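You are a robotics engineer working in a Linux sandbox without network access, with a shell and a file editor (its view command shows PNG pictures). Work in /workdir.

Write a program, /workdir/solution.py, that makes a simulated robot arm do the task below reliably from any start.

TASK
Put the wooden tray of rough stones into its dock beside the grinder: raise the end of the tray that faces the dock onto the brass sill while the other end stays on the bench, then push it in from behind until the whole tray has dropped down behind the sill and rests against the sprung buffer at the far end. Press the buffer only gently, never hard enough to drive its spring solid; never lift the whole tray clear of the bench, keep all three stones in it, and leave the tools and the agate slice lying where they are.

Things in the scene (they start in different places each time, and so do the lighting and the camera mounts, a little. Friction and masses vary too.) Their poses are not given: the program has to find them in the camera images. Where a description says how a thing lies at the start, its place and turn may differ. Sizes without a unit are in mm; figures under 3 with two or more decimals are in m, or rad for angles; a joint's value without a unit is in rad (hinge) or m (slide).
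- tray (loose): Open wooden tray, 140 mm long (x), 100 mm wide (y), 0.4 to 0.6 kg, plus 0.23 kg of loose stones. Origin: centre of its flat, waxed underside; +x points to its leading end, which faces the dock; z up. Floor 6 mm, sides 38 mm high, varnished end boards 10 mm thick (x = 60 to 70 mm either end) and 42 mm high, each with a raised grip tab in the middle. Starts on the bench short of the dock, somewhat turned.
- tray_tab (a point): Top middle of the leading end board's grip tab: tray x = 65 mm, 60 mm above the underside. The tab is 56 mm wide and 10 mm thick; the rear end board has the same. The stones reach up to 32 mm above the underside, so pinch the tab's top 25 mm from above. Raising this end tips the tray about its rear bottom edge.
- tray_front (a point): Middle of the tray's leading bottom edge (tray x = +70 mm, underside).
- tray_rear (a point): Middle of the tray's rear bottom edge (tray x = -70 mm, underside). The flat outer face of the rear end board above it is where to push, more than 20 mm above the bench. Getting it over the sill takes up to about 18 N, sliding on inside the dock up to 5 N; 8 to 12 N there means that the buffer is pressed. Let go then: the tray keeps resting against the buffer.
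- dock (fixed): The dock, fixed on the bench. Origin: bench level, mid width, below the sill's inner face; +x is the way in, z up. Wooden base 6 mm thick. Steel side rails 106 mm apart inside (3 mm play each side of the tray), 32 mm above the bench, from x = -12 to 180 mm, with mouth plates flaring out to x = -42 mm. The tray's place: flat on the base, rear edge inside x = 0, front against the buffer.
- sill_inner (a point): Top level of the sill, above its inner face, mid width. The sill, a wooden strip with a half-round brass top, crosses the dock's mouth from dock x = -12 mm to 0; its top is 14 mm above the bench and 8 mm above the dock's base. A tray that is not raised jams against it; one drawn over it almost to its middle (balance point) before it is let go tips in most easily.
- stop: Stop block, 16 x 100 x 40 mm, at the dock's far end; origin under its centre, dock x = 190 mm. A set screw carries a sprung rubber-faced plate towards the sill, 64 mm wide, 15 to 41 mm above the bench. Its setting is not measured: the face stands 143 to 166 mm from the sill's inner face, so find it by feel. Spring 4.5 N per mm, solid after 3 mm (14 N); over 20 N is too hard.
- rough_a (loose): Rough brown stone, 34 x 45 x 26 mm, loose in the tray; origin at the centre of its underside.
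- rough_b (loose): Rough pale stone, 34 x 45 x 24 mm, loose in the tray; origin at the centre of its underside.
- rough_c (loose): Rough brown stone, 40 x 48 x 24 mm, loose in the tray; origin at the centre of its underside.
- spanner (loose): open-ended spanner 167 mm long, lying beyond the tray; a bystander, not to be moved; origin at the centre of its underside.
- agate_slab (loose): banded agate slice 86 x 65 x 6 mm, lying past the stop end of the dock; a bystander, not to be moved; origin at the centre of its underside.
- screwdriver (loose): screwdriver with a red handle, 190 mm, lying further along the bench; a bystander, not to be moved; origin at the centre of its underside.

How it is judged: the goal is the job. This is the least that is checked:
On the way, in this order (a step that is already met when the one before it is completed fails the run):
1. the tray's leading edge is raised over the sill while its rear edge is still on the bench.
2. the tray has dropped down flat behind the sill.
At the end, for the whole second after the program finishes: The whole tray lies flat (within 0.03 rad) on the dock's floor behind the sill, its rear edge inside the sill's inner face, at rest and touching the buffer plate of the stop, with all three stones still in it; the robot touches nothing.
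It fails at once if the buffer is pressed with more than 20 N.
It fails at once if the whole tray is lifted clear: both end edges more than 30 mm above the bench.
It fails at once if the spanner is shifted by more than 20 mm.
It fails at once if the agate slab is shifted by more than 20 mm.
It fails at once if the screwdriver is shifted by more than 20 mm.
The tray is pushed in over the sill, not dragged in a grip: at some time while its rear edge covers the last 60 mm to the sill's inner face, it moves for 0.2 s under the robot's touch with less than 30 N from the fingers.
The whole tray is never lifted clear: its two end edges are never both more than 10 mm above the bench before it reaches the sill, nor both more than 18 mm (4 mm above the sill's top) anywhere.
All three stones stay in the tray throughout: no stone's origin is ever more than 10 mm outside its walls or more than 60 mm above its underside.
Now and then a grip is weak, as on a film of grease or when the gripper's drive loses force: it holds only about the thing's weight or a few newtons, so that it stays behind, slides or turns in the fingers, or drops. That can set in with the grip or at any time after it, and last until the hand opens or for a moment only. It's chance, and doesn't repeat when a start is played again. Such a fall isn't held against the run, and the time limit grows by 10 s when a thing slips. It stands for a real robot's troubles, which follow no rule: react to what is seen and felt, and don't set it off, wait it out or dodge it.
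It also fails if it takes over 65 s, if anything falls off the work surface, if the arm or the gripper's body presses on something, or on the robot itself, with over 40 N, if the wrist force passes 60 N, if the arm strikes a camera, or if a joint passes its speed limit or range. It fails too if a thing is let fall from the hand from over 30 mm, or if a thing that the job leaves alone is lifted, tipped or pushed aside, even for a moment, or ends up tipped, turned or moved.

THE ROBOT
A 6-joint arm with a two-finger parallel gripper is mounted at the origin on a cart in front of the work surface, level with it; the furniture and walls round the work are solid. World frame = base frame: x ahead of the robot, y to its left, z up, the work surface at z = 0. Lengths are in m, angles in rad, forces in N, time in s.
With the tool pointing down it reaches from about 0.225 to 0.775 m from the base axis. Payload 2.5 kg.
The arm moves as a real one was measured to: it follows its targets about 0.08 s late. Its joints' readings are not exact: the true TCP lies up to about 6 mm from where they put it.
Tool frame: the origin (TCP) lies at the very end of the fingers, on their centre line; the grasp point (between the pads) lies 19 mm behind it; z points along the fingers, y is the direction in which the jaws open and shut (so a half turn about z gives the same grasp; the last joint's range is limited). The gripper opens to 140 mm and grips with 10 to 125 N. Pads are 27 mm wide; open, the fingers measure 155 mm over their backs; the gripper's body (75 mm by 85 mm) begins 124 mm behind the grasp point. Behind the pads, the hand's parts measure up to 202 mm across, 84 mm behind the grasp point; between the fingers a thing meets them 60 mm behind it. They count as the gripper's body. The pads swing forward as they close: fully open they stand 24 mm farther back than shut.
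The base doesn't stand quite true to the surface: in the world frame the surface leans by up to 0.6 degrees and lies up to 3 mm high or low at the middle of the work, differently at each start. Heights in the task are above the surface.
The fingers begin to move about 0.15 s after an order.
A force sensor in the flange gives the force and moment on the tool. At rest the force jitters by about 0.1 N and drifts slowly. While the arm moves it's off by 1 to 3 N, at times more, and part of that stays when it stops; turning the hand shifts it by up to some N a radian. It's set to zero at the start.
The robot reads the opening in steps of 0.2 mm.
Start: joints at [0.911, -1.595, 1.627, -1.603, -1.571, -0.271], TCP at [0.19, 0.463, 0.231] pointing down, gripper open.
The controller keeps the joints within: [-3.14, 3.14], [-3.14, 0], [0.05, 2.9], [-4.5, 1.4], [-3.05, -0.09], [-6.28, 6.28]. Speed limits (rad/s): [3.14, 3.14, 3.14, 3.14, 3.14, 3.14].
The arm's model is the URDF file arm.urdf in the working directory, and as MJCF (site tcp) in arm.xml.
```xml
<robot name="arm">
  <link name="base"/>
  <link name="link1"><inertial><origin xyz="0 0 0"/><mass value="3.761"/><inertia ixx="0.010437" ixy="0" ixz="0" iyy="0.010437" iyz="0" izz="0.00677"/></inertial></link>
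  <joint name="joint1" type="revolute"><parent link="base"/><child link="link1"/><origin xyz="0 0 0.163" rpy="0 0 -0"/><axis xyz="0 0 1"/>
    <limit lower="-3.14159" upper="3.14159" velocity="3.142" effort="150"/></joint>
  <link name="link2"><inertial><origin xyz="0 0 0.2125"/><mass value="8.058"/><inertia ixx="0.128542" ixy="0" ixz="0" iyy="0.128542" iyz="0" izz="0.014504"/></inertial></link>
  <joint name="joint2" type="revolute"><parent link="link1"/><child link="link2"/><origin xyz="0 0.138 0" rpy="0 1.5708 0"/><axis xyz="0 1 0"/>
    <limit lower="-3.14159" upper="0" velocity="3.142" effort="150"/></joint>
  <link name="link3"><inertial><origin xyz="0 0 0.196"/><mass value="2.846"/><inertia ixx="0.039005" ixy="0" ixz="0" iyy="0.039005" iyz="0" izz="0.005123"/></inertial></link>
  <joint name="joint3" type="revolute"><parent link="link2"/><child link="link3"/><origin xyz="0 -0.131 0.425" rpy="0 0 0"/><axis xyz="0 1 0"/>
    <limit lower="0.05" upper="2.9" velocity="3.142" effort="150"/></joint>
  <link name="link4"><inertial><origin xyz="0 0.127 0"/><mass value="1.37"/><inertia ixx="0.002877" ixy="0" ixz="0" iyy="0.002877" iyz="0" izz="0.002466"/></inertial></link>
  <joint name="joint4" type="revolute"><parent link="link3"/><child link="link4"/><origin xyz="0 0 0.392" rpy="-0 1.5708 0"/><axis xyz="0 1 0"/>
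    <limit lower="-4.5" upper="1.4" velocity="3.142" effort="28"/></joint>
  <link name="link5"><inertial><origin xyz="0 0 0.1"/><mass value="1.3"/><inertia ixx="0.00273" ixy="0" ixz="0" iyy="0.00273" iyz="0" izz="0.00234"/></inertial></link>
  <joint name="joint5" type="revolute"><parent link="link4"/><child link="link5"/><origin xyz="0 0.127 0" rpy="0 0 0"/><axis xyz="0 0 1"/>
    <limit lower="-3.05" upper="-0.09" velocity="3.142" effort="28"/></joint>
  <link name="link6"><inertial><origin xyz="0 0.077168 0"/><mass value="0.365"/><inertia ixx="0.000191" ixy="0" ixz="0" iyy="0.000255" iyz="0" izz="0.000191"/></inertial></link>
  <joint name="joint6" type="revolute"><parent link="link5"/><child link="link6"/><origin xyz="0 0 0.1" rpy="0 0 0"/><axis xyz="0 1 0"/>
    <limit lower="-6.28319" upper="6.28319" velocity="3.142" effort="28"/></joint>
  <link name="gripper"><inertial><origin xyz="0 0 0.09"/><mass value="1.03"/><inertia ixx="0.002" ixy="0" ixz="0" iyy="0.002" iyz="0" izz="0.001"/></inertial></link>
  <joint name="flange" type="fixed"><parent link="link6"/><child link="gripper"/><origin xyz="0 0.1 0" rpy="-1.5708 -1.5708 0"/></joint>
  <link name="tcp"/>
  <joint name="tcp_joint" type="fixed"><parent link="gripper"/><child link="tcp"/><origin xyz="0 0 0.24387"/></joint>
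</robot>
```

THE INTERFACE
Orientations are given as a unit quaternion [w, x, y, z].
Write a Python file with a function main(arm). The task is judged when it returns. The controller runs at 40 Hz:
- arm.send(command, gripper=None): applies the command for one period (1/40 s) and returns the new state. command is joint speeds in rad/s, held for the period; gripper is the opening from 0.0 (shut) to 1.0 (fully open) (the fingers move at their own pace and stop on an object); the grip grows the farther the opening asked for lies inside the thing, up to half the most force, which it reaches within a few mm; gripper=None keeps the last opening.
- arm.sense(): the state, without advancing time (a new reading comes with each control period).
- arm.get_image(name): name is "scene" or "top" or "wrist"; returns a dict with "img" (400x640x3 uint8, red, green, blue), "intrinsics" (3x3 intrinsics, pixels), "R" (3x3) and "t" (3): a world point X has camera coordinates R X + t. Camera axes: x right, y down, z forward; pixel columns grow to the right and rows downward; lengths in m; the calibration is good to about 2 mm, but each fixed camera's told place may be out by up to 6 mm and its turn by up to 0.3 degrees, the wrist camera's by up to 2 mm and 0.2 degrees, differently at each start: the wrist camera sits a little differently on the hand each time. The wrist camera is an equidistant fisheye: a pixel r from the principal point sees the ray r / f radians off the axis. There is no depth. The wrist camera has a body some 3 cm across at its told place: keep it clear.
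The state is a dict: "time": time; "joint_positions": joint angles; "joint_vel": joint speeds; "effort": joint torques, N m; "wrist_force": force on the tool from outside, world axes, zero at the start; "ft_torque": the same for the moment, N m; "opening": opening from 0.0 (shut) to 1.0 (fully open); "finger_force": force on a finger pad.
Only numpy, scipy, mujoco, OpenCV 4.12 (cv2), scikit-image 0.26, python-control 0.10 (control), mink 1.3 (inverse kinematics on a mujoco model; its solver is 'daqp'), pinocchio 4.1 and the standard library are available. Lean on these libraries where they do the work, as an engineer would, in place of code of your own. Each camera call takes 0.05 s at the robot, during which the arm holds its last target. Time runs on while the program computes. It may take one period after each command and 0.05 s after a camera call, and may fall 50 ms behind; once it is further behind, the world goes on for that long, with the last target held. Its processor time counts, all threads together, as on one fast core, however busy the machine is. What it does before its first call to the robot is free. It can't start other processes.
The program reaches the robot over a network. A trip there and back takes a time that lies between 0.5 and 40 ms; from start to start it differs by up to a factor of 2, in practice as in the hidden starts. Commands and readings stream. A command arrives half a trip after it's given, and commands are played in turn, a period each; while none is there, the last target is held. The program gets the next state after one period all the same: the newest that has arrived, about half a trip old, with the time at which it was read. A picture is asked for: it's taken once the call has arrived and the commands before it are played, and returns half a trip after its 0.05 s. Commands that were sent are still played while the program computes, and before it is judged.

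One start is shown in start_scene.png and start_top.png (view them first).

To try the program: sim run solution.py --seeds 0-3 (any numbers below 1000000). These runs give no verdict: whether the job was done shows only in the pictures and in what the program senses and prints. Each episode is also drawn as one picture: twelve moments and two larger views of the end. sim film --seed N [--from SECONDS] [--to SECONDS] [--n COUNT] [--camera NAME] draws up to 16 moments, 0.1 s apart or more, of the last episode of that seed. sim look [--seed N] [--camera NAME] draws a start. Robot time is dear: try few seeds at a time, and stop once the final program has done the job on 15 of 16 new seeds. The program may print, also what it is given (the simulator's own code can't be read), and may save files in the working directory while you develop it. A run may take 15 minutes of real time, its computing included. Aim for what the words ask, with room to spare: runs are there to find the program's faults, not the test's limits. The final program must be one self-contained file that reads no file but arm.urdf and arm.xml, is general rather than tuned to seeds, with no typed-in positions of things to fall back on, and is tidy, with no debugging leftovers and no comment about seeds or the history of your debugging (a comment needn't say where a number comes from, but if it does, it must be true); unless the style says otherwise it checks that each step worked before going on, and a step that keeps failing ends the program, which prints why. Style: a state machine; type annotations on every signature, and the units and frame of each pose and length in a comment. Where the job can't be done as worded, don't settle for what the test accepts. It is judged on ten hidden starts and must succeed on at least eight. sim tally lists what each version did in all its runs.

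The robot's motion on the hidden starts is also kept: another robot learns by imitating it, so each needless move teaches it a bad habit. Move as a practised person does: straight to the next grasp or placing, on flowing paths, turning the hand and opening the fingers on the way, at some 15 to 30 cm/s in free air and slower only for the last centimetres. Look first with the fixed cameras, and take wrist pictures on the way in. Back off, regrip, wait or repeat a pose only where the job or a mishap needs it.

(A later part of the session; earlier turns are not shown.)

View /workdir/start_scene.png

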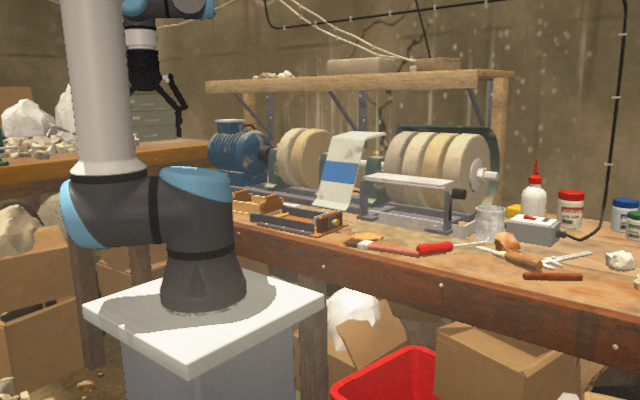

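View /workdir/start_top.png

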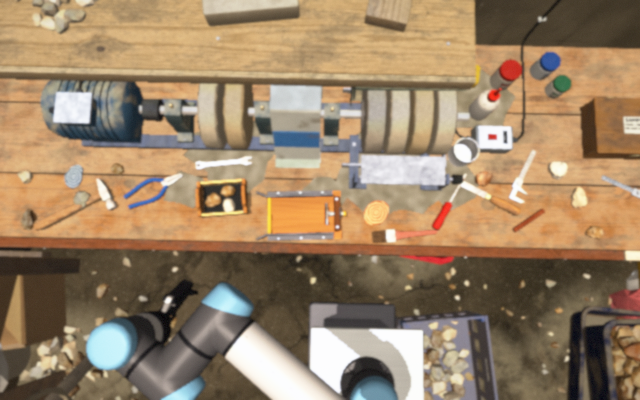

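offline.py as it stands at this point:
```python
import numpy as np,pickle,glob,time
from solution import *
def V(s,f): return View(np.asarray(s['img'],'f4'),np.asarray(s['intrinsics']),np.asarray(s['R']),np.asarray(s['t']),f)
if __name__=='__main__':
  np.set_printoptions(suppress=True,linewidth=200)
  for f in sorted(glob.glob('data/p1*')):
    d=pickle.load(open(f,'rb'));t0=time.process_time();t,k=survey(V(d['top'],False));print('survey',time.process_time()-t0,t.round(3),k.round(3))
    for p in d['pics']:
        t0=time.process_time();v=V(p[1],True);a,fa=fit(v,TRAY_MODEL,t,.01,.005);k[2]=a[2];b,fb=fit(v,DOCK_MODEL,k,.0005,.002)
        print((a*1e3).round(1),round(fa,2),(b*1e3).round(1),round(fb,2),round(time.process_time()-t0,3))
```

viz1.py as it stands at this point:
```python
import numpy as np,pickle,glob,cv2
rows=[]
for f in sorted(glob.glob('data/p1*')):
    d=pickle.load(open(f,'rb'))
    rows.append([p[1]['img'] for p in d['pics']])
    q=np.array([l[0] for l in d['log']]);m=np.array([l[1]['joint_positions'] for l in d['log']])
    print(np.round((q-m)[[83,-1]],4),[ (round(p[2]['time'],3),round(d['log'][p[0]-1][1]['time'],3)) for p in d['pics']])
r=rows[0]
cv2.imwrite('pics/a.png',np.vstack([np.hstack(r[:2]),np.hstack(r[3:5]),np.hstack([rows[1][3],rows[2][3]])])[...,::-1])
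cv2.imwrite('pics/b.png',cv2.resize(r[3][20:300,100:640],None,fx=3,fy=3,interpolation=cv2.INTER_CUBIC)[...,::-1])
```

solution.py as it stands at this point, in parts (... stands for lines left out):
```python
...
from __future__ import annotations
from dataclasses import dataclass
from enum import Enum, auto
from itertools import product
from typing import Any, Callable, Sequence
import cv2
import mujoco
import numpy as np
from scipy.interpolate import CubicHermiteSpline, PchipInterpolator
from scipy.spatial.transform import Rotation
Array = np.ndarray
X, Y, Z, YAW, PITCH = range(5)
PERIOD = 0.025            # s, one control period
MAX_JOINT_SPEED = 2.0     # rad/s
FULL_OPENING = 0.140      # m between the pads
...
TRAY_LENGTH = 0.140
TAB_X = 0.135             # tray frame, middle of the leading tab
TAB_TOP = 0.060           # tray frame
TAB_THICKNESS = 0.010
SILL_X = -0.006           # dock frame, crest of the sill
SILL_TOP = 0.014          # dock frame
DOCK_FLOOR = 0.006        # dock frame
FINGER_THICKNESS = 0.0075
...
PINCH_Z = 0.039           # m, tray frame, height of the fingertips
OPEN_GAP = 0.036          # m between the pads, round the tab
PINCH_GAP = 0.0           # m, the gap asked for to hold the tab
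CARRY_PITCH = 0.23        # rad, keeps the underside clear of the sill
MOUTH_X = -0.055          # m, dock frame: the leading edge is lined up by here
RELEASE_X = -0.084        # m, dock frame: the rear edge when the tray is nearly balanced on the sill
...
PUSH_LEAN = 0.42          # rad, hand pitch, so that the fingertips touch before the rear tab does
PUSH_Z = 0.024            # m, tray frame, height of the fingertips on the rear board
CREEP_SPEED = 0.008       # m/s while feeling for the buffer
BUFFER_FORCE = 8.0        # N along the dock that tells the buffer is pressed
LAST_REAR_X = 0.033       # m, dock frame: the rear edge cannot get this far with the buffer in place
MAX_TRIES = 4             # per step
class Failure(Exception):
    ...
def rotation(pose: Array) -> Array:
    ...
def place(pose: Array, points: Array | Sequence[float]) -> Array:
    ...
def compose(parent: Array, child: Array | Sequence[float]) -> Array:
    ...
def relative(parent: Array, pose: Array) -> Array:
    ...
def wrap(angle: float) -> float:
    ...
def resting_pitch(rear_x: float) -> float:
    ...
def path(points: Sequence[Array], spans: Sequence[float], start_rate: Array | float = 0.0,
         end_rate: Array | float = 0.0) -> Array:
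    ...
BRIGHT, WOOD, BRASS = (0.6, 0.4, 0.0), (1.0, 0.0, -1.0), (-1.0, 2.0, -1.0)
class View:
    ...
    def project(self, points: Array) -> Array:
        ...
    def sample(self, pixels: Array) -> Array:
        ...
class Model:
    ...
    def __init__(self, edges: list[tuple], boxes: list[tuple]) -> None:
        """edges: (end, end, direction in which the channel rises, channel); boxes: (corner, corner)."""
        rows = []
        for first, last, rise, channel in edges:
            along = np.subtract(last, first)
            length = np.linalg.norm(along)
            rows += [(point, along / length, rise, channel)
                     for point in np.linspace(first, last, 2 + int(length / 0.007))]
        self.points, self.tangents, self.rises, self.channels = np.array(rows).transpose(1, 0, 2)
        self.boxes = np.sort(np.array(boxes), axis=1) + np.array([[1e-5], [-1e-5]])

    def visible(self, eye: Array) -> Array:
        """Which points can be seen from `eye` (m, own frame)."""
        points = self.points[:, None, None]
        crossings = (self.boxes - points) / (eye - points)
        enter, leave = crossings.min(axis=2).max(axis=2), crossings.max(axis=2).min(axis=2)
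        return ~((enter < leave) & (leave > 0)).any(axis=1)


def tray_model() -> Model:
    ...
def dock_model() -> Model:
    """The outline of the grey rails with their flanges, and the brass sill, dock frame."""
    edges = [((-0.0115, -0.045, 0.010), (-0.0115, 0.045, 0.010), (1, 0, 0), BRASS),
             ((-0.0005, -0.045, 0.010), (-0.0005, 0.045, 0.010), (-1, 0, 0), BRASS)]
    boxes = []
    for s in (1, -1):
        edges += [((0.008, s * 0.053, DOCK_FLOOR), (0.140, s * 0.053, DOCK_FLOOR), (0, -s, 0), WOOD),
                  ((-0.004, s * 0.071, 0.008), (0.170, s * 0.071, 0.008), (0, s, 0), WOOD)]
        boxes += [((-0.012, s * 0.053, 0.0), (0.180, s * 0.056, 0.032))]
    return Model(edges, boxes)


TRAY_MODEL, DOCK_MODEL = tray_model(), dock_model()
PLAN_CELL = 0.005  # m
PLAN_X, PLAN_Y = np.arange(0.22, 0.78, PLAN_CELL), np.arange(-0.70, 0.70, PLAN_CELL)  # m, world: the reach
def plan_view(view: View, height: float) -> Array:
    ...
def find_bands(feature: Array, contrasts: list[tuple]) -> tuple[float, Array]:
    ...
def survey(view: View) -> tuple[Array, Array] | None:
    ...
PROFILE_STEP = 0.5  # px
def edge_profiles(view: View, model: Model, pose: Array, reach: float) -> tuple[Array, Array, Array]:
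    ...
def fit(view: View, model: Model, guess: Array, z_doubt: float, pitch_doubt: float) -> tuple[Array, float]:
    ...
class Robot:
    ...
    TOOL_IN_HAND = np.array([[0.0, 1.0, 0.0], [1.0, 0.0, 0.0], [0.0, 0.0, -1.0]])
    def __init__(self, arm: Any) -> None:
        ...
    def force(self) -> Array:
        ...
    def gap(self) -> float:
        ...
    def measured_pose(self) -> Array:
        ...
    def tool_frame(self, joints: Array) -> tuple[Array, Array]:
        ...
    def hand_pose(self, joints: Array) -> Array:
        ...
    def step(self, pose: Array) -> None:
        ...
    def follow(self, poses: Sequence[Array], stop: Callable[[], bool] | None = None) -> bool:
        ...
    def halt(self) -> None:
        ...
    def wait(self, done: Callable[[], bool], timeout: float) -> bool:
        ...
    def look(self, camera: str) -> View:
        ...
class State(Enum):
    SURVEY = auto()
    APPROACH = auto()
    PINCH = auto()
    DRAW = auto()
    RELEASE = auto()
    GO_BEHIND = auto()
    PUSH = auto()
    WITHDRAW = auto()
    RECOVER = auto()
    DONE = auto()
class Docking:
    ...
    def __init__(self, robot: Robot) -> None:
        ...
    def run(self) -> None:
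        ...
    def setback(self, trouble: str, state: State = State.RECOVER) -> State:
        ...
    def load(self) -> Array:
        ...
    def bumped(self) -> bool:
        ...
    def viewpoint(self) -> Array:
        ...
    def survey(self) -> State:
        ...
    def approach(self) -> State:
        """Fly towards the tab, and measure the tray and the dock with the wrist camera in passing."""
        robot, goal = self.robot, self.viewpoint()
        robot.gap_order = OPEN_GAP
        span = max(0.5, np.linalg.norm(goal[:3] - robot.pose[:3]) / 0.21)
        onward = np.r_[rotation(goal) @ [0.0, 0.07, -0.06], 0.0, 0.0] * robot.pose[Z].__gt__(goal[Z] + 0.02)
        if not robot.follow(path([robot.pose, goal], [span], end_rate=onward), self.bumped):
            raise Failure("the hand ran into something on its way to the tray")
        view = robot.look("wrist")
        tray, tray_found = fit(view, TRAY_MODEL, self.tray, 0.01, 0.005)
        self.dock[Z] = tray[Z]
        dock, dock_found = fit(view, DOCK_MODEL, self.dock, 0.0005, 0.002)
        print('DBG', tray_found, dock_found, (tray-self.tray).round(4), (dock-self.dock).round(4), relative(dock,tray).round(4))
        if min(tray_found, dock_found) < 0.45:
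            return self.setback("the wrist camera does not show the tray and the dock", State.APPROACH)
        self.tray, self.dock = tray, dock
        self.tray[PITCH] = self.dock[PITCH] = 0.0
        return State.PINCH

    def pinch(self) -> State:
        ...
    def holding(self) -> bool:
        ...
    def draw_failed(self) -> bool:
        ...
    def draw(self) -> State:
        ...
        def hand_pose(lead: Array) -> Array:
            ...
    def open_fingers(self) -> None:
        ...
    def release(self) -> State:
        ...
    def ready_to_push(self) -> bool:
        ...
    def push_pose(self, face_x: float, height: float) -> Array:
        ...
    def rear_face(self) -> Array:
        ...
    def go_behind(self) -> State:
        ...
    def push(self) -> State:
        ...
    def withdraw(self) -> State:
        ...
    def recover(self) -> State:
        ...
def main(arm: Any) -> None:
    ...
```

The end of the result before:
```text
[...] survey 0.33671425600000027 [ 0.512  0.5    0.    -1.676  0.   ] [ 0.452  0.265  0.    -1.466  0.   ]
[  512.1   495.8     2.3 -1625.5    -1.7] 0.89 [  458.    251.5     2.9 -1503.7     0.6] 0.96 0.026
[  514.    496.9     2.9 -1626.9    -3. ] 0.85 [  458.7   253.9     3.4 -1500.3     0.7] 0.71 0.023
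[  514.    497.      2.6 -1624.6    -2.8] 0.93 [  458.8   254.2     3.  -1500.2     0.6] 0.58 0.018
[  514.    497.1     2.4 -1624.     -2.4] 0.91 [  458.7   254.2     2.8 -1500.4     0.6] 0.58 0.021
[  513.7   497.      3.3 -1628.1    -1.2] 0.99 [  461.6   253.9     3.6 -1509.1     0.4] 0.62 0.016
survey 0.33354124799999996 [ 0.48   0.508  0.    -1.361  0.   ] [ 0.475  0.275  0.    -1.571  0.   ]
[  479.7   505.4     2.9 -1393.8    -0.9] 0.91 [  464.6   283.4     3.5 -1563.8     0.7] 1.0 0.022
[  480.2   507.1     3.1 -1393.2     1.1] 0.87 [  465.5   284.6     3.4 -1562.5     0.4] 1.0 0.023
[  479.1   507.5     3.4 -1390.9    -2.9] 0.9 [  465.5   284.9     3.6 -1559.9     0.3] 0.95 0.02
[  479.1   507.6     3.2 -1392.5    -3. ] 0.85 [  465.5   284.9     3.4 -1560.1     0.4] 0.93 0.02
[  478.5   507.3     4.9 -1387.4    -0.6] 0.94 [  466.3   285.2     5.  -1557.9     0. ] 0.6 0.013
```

```bash
cd /workdir; python - <<'E'
s=open('solution.py').read()
s=s.replace('''        """edges: (end, end, direction in which the channel rises, channel); boxes: (corner, corner)."""
        rows = []
        for first, last, rise, channel in edges:''','''        """An edge is (end, end, direction in which the channel rises, channel), and then the side it
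        shows from if that is not from above. A box is two opposite corners."""
        rows = []
        for first, last, rise, channel, *side in edges:''')
s=s.replace("(point, along / length, rise, channel)\n","(point, along / length, rise, channel, side[0] if side else (0, 0, 1))\n")
s=s.replace("self.rises, self.channels = ","self.rises, self.channels, self.sides = ")
s=s.replace("        return ~((enter < leave) & (leave > 0)).any(axis=1)","        hidden = ((enter < leave) & (leave > 0)).any(axis=1)\n        return ~hidden & (((eye - self.points) * self.sides).sum(axis=1) > 0)")
s=s.replace('''(0, -s, 0), WOOD),
                  ((-0.004''','''(0, -s, 0), WOOD),
                  ((0.008, s * 0.053, 0.032), (0.140, s * 0.053, 0.032), (0, -s, 0), WOOD, (0, s, 0)),
                  ((-0.004''')
s=s.replace("self.tray, 0.01, 0.005)","self.tray, 0.01, 0.002)")
open('solution.py','w').write(s)
E
sed -i 's/t,.01,.005/t,.01,.002/' offline.py; OMP_NUM_THREADS=1 python offline.py; cat solution.py devtail.py > dev.py; sim run dev.py --seeds 0-1
```

```text
survey 0.29662898299999985 [ 0.5    0.51   0.    -1.571  0.   ] [ 0.522  0.295  0.    -1.466  0.   ]
[  497.6   509.8     6.7 -1583.7    -0.6] 0.99 [  518.5   302.8     7.4 -1521.2     0.6] 0.97 0.027
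[  498.1   510.4     7.7 -1582.5    -1. ] 0.89 [  519.9   303.8     8.5 -1522.3     0.8] 1.0 0.028
[  498.    510.6     7.7 -1585.3    -1. ] 0.94 [  520.1   303.9     8.5 -1521.7     0.9] 0.99 0.028
[  498.2   510.6     7.3 -1587.8    -1.1] 0.94 [  520.1   303.8     8.2 -1521.5     0.9] 0.99 0.022
[  496.7   514.6     1.3 -1578.9    -0.2] 0.85 [  521.3   302.5     1.7 -1523.3     0.6] 0.65 0.022
survey 0.32706421500000005 [ 0.52   0.478  0.    -1.78   0.   ] [ 0.51   0.26   0.    -1.571  0.   ]
[  520.    481.9     1.3 -1755.4    -0.7] 0.95 [  507.5   274.7     2.  -1567.      0.7] 0.92 0.026
[  521.2   482.2     3.1 -1752.4    -0.9] 0.82 [  509.4   274.      3.6 -1569.3     0.7] 0.86 0.026
[  521.4   482.5     1.2 -1757.6    -0.9] 0.82 [  509.7   276.8     2.2 -1568.1     1.3] 0.88 0.023
[  521.1   482.6     1.3 -1753.7    -0.9] 0.81 [  509.8   276.7     2.3 -1569.8     1.3] 0.86 0.025
[  520.9   482.2     3.8 -1757.3    -0.6] 0.88 [  509.9   276.8     4.1 -1565.5     0.1] 0.89 0.022
survey 0.3351435300000001 [ 0.512  0.5    0.    -1.676  0.   ] [ 0.452  0.265  0.    -1.466  0.   ]
[  512.1   495.8     2.3 -1626.2    -0.3] 0.89 [  458.1   251.8     2.9 -1504.5     0.6] 0.97 0.029
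[  514.    496.8     3.  -1626.5    -0.5] 0.84 [  458.8   253.9     3.5 -1500.6     0.6] 0.77 0.023
[  514.1   497.      2.5 -1624.8    -0.6] 0.93 [  459.3   254.3     3.3 -1501.5     1. ] 0.75 0.022
[  513.9   496.9     2.4 -1623.5    -0.5] 0.92 [  459.5   254.3     3.2 -1503.      0.9] 0.74 0.022
[  513.7   496.9     3.5 -1627.4    -0.3] 0.99 [  461.8   254.      3.7 -1507.4     0.3] 0.68 0.018
survey 0.3148634399999999 [ 0.48   0.508  0.    -1.361  0.   ] [ 0.475  0.275  0.    -1.571  0.   ]
[  479.7   505.4     2.8 -1393.3    -0.1] 0.91 [  464.6   283.3     3.4 -1563.9     0.7] 1.0 0.025
[  480.2   507.1     3.2 -1393.2     0.2] 0.87 [  465.3   284.6     3.5 -1561.1     0.4] 1.0 0.025
[  479.1   507.4     3.5 -1391.3    -0.5] 0.9 [  465.4   284.9     3.7 -1558.5     0.4] 0.96 0.02
[  479.1   507.4     3.3 -1392.3    -0.5] 0.84 [  465.5   284.9     3.5 -1559.3     0.3] 0.95 0.018
[  478.6   507.3     4.8 -1389.     -0.1] 0.94 [  465.9   285.      4.9 -1557.2     0.1] 0.98 0.016
seed 0: ran (13.81 s, 0.13 s of it while the program computed)
  peaks (forces smoothed over 0.04 s; joint_speed as a share of its limit): {'wrist_N': 8.77, 'joint_speed': 0.32}
  printed:
    DBG 0.9496402877697842 0.9916666666666667 [-0.0019  0.0006  0.0076 -0.0153 -0.001 ] [-0.0015  0.0094  0.0008 -0.0554  0.0008] [-0.2075 -0.0119 -0.0006 -0.0646 -0.0018]
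    DBG 0.9857142857142858 [-0.084   0.     -0.0008  0.      0.1776] [-8.590e-02 -1.000e-04 -7.000e-04 -2.000e-04  1.528e-01]
    DBG 0.9210526315789473 [0.0146 0.     0.006  0.     0.    ] [ 0.0091 -0.0021  0.0053 -0.0022 -0.0154]
    docked, the rear edge 9 mm inside the sill
    data/r_1799219700112710201.pkl
seed 1: ran (15.65 s, 0.11 s of it while the program computed)
  peaks (forces smoothed over 0.04 s; joint_speed as a share of its limit): {'wrist_N': 8.33, 'joint_speed': 0.27}
  printed:
    DBG 0.9013157894736842 0.75 [ 0.0018 -0.0027  0.0025  0.0498 -0.0005] [ 0.0077 -0.0104  0.0007 -0.0355  0.0009] [-0.2383  0.0714 -0.0005 -0.1241 -0.0014]
    DBG 0.9305555555555556 [-0.084  -0.     -0.0007  0.      0.1776] [-0.0875  0.0004 -0.0004 -0.0073  0.157 ]
    DBG 0.935064935064935 [ 0.0274 -0.      0.006   0.      0.    ] [ 0.0224 -0.001   0.0052  0.0012 -0.007 ]
    docked, the rear edge 22 mm inside the sill
    data/r_1799219704807777256.pkl
seed 0 drawn, picture: /workdir/pics/film_14_0.png
seed 1 drawn, picture: /workdir/pics/film_14_1.png
2 run
```

```bash
cd /workdir; cat > plot.py <<'E'
import sys,pickle,glob,numpy as np,cv2
from solution import *
class A:
    def sense(s): return dict(joint_positions=np.array([.9107,-1.5945,1.6272,-1.6035,-1.5708,-.2713]))
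R=Robot(A())
def load(f):
    d=pickle.load(open(f,'rb'));dock=d['marks'][-1][3];Rd=rotation(dock)
    S=[l[2] for l in d['log']]
    d['t']=np.array([s['time'] for s in S]);d['P']=np.array([relative(dock,R.hand_pose(s['joint_positions'])) for s in S])
    d['F']=np.array([s['wrist_force'] for s in S])@Rd;d['T']=np.array([s['ft_torque'] for s in S])@Rd
    d['g']=np.array([[s['opening']*140,s['finger_force']] for s in S]);return d
def panel(d,Y,name,W=1500,H=210):
    im=np.full((H,W,3),255,'u1');t=d['t'];lo,hi=Y.min(),Y.max();hi+=1e-6
    fx=lambda t_:(50+(t_-t[0])/(t[-1]-t[0])*(W-60));fy=lambda y:(H-8-(y-lo)/(hi-lo)*(H-16))
    st=10**np.floor(np.log10((hi-lo)/2));st*=1 if (hi-lo)/st<10 else 2
    for y in np.arange(np.ceil(lo/st)*st,hi,st): cv2.line(im,(50,int(fy(y))),(W,int(fy(y))),(225,)*3);cv2.putText(im,'%g'%round(y,3),(0,int(fy(y))+4),0,.4,(0,0,0))
    for s in range(int(t[-1])+1): cv2.line(im,(int(fx(s)),0),(int(fx(s)),H),(235,)*3);cv2.putText(im,str(s),(int(fx(s)),H-2),0,.35,(0,0,0))
    for m in d['marks']:
        x=int(fx(t[min(m[1],len(t)-1)]));cv2.line(im,(x,0),(x,H),(150,)*3);cv2.putText(im,m[0],(x,10),0,.4,(0,0,0))
    for y,c in zip(Y.T,[(0,0,255),(0,160,0),(255,0,0)]): cv2.polylines(im,[np.int32(np.c_[fx(t),fy(y)])],False,c,1,cv2.LINE_AA)
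    cv2.putText(im,name,(60,28),0,.5,(0,0,0));return im
if __name__=='__main__':
    out=[]
    for f in sys.argv[1:]:
        d=load(f);v=np.linalg.norm(np.diff(d['P'][:,:3],axis=0,prepend=d['P'][:1,:3]),axis=1)/np.maximum(np.diff(d['t'],prepend=0),.01)
        out+=[panel(d,d['F'],'F'),panel(d,d['T'],'T',H=140),panel(d,d['g'],'gap,ff',H=130),panel(d,np.c_[np.clip(d['P'][:,:3]*1e3,-130,130),][:,[0,1,2]],'xyz',H=150),panel(d,v[:,None],'v',H=90)]
    cv2.imwrite('pics/a.png',np.vstack(out))
E
python plot.py data/r_*
```

View /workdir/pics/a.png

View /workdir/pics/film_14_1.png

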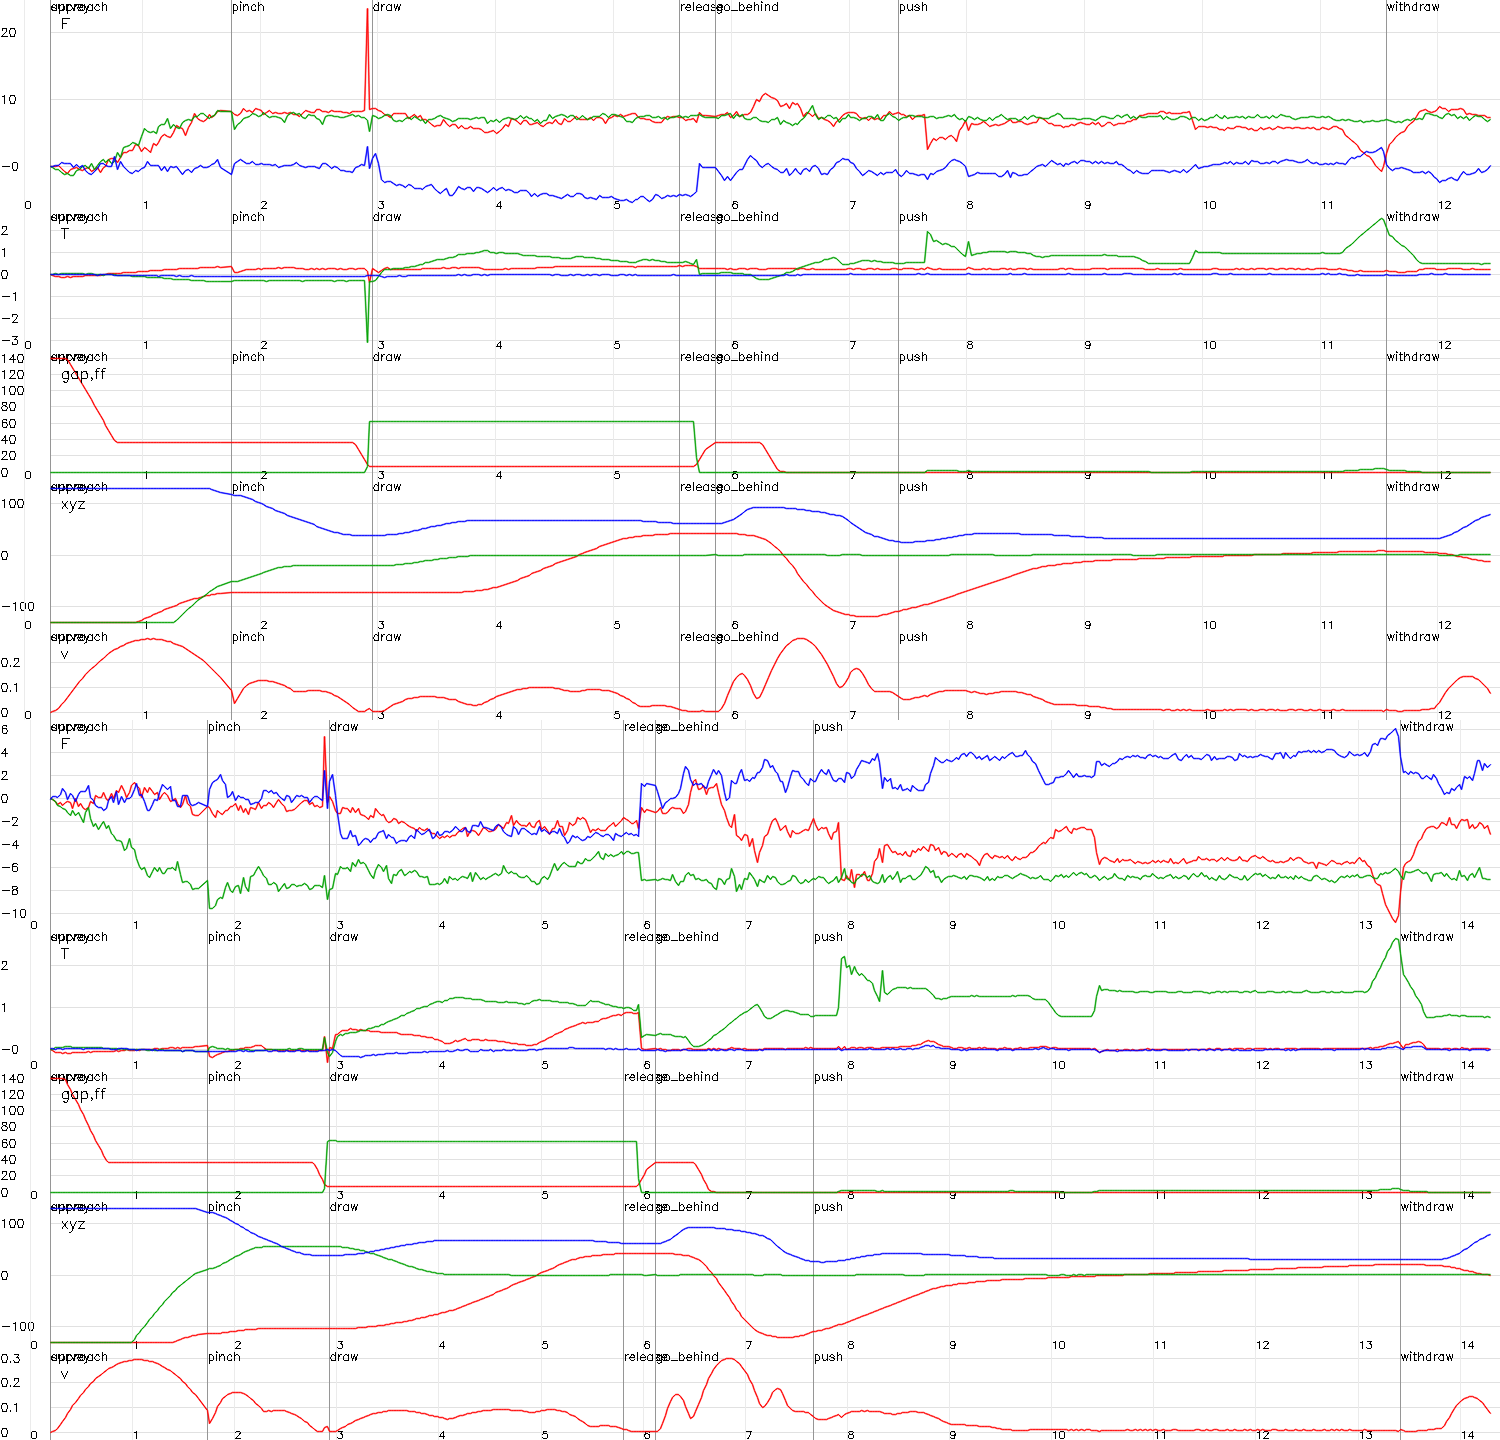

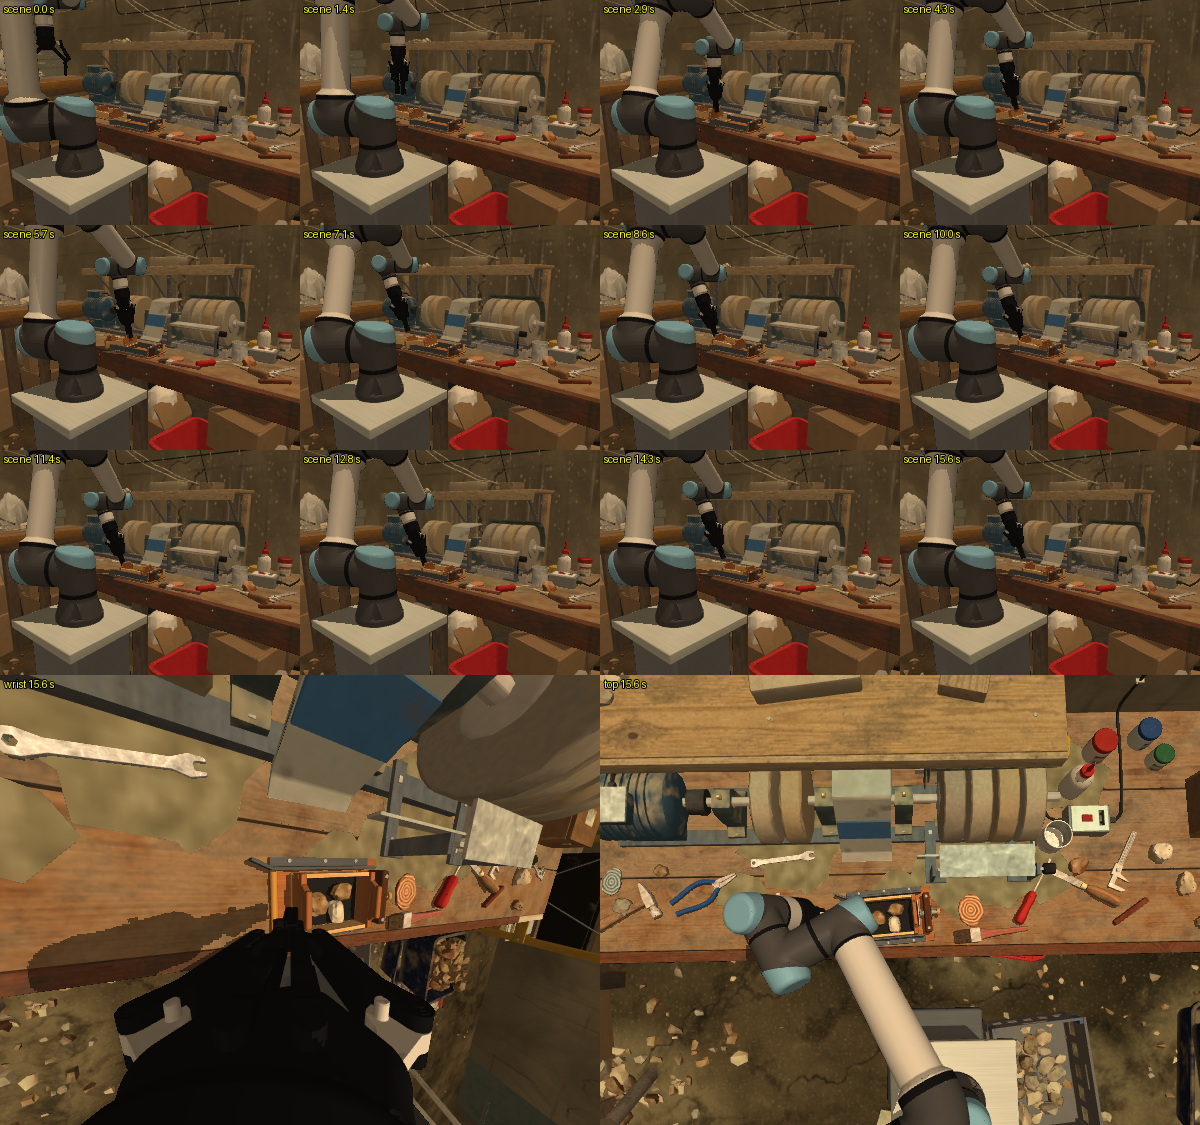

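```bash
cd /workdir; cat > det.py <<'E'
from plot import *
from offline import V
np.set_printoptions(suppress=True,linewidth=200,precision=2)
ims=[]
for f in sorted(glob.glob('data/r_*')):
    d=load(f);m={a[0]:a for a in d['marks']};i=m['push'][1];dock=m['push'][3]
    print('gap',d['g'][m['draw'][1]:m['release'][1]:15,0], 'tray',relative(dock,m['push'][2])*1e3)
    for k in range(i+4,i+34,2): print(d['P'][k]*1e3,d['F'][k]-d['F'][i-3:i+3].mean(0),d['T'][k,1].round(2),d['g'][k])
    row=[]
    for (n,_,s),g in zip(d['pics'][2:],(m['release'][2],m['withdraw'][2])):
        v=V(s,1);p,fo=fit(v,TRAY_MODEL,g,.001,.03)
        im=cv2.resize(s['img'],None,fx=3,fy=3,interpolation=cv2.INTER_CUBIC)
        eye=(-v.turn.T@v.shift-p[:3])@rotation(p)
        for a in v.project(place(p,TRAY_MODEL.points))[TRAY_MODEL.visible(eye)]: cv2.circle(im,tuple(np.int32(a*3+1.5)),2,(0,0,255),-1)
        row.append(im[350:950,400:1200] if not row else im[350:950,700:1500])
    ims.append(np.hstack(row))
cv2.imwrite('pics/a.png',np.vstack(ims)[...,::-1])
E
python det.py
```

View /workdir/pics/a.png

```text
gap [7. 7. 7. 7. 7. 7. 7.] tray [-85.94  -0.06  -0.74  -0.25 152.82]
[-103.91   -0.09   24.93    0.12  420.22] [-0.3   0.24  0.04] 0.55 [0. 0.]
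[-101.21   -0.07   25.41    0.12  420.17] [-0.43  0.2  -0.16] 0.55 [0. 0.]
[-98.24  -0.07  26.32   0.15 420.14] [-0.29  0.07 -0.18] 0.55 [0. 0.]
[-95.25  -0.05  27.54   0.02 419.45] [-5.38  0.07 -0.96] 2.0 [-0.    2.07]
[-92.02  -0.08  29.1    0.11 419.11] [-3.67  0.08 -0.19] 1.51 [-0.    1.53]
[-88.43  -0.06  30.87   0.12 419.12] [-3.62 -0.06  0.46] 1.49 [-0.    1.59]
[-84.68  -0.03  32.76   0.06 419.12] [-3.79  0.2   0.83] 1.43 [-0.    1.64]
[-80.85   0.01  34.68   0.02 419.1 ] [-3.31  0.19  1.86] 1.29 [-0.   1.5]
[-76.96   0.05  36.57  -0.06 419.07] [-4.11 -0.05  1.99] 1.22 [-0.    1.37]
[-72.97   0.06  38.26  -0.06 419.25] [-1.86 -0.15  1.42] 0.92 [-0.    0.91]
[-68.98   0.06  39.72  -0.06 419.46] [-2.5   0.18 -0.48] 1.52 [-0.    1.32]
[-65.12   0.02  40.8   -0.05 419.48] [-1.55 -0.27 -0.11] 0.91 [-0.    0.53]
[-61.36   0.02  41.57  -0.05 419.53] [-1.45 -0.27  0.06] 0.98 [-0.    0.61]
[-57.74   0.02  41.92  -0.07 419.51] [-1.46 -0.5  -0.04] 1.02 [-0.    0.66]
[-54.07   0.01  41.95  -0.02 419.48] [-1.84 -0.43 -0.03] 1.06 [-0.    0.68]
gap [7. 7. 7. 7. 7. 7. 7. 7.] tray [-87.48   0.36  -0.45  -7.34 157.03]
[-105.55   -0.09   25.21    0.13  420.22] [-0.19  0.19  0.72] 0.81 [0. 0.]
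[-102.86   -0.07   25.63    0.12  420.14] [-0.61 -0.33  0.95] 0.81 [0. 0.]
[-99.91  -0.06  26.46   0.15 420.11] [-0.55 -0.08  0.03] 0.81 [0. 0.]
[-96.72  -0.04  27.63   0.13 420.1 ] [ 0.35 -0.25  0.18] 0.98 [-0.    0.73]
[-93.74  -0.05  29.01   0.06 419.03] [-4.76  0.94 -0.18] 2.21 [-0.    2.19]
[-90.21  -0.04  30.65   0.08 418.99] [-4.7   0.02  0.64] 1.98 [-0.   1.9]
[-86.49  -0.01  32.42   0.07 419.01] [-5.38 -0.33  0.5 ] 1.96 [-0.    1.94]
[-82.7    0.03  34.25   0.01 418.98] [-4.17  0.18  1.45] 1.76 [-0.    1.75]
[-78.83   0.07  36.06  -0.04 418.95] [-3.97  0.45  1.65] 1.73 [-0.    1.82]
[-74.92   0.12  37.77  -0.1  418.95] [-4.73  0.33  1.53] 1.64 [-0.    1.83]
[-71.     0.15  39.29  -0.12 419.01] [-3.07 -0.24  1.75] 1.4 [-0.    1.35]
[-67.03   0.12  40.51  -0.09 419.28] [-1.91 -0.27  1.57] 1.14 [-0.    0.93]
[-63.22   0.07  41.35  -0.09 419.3 ] [-1.72 -0.27  0.27] 1.34 [-0.    0.73]
[-59.5    0.04  41.82  -0.08 419.41] [-2.    0.29  0.23] 1.37 [-0.    0.74]
[-55.87   0.02  41.96  -0.05 419.41] [-2.16  0.29 -0.58] 1.45 [-0.    0.84]
```

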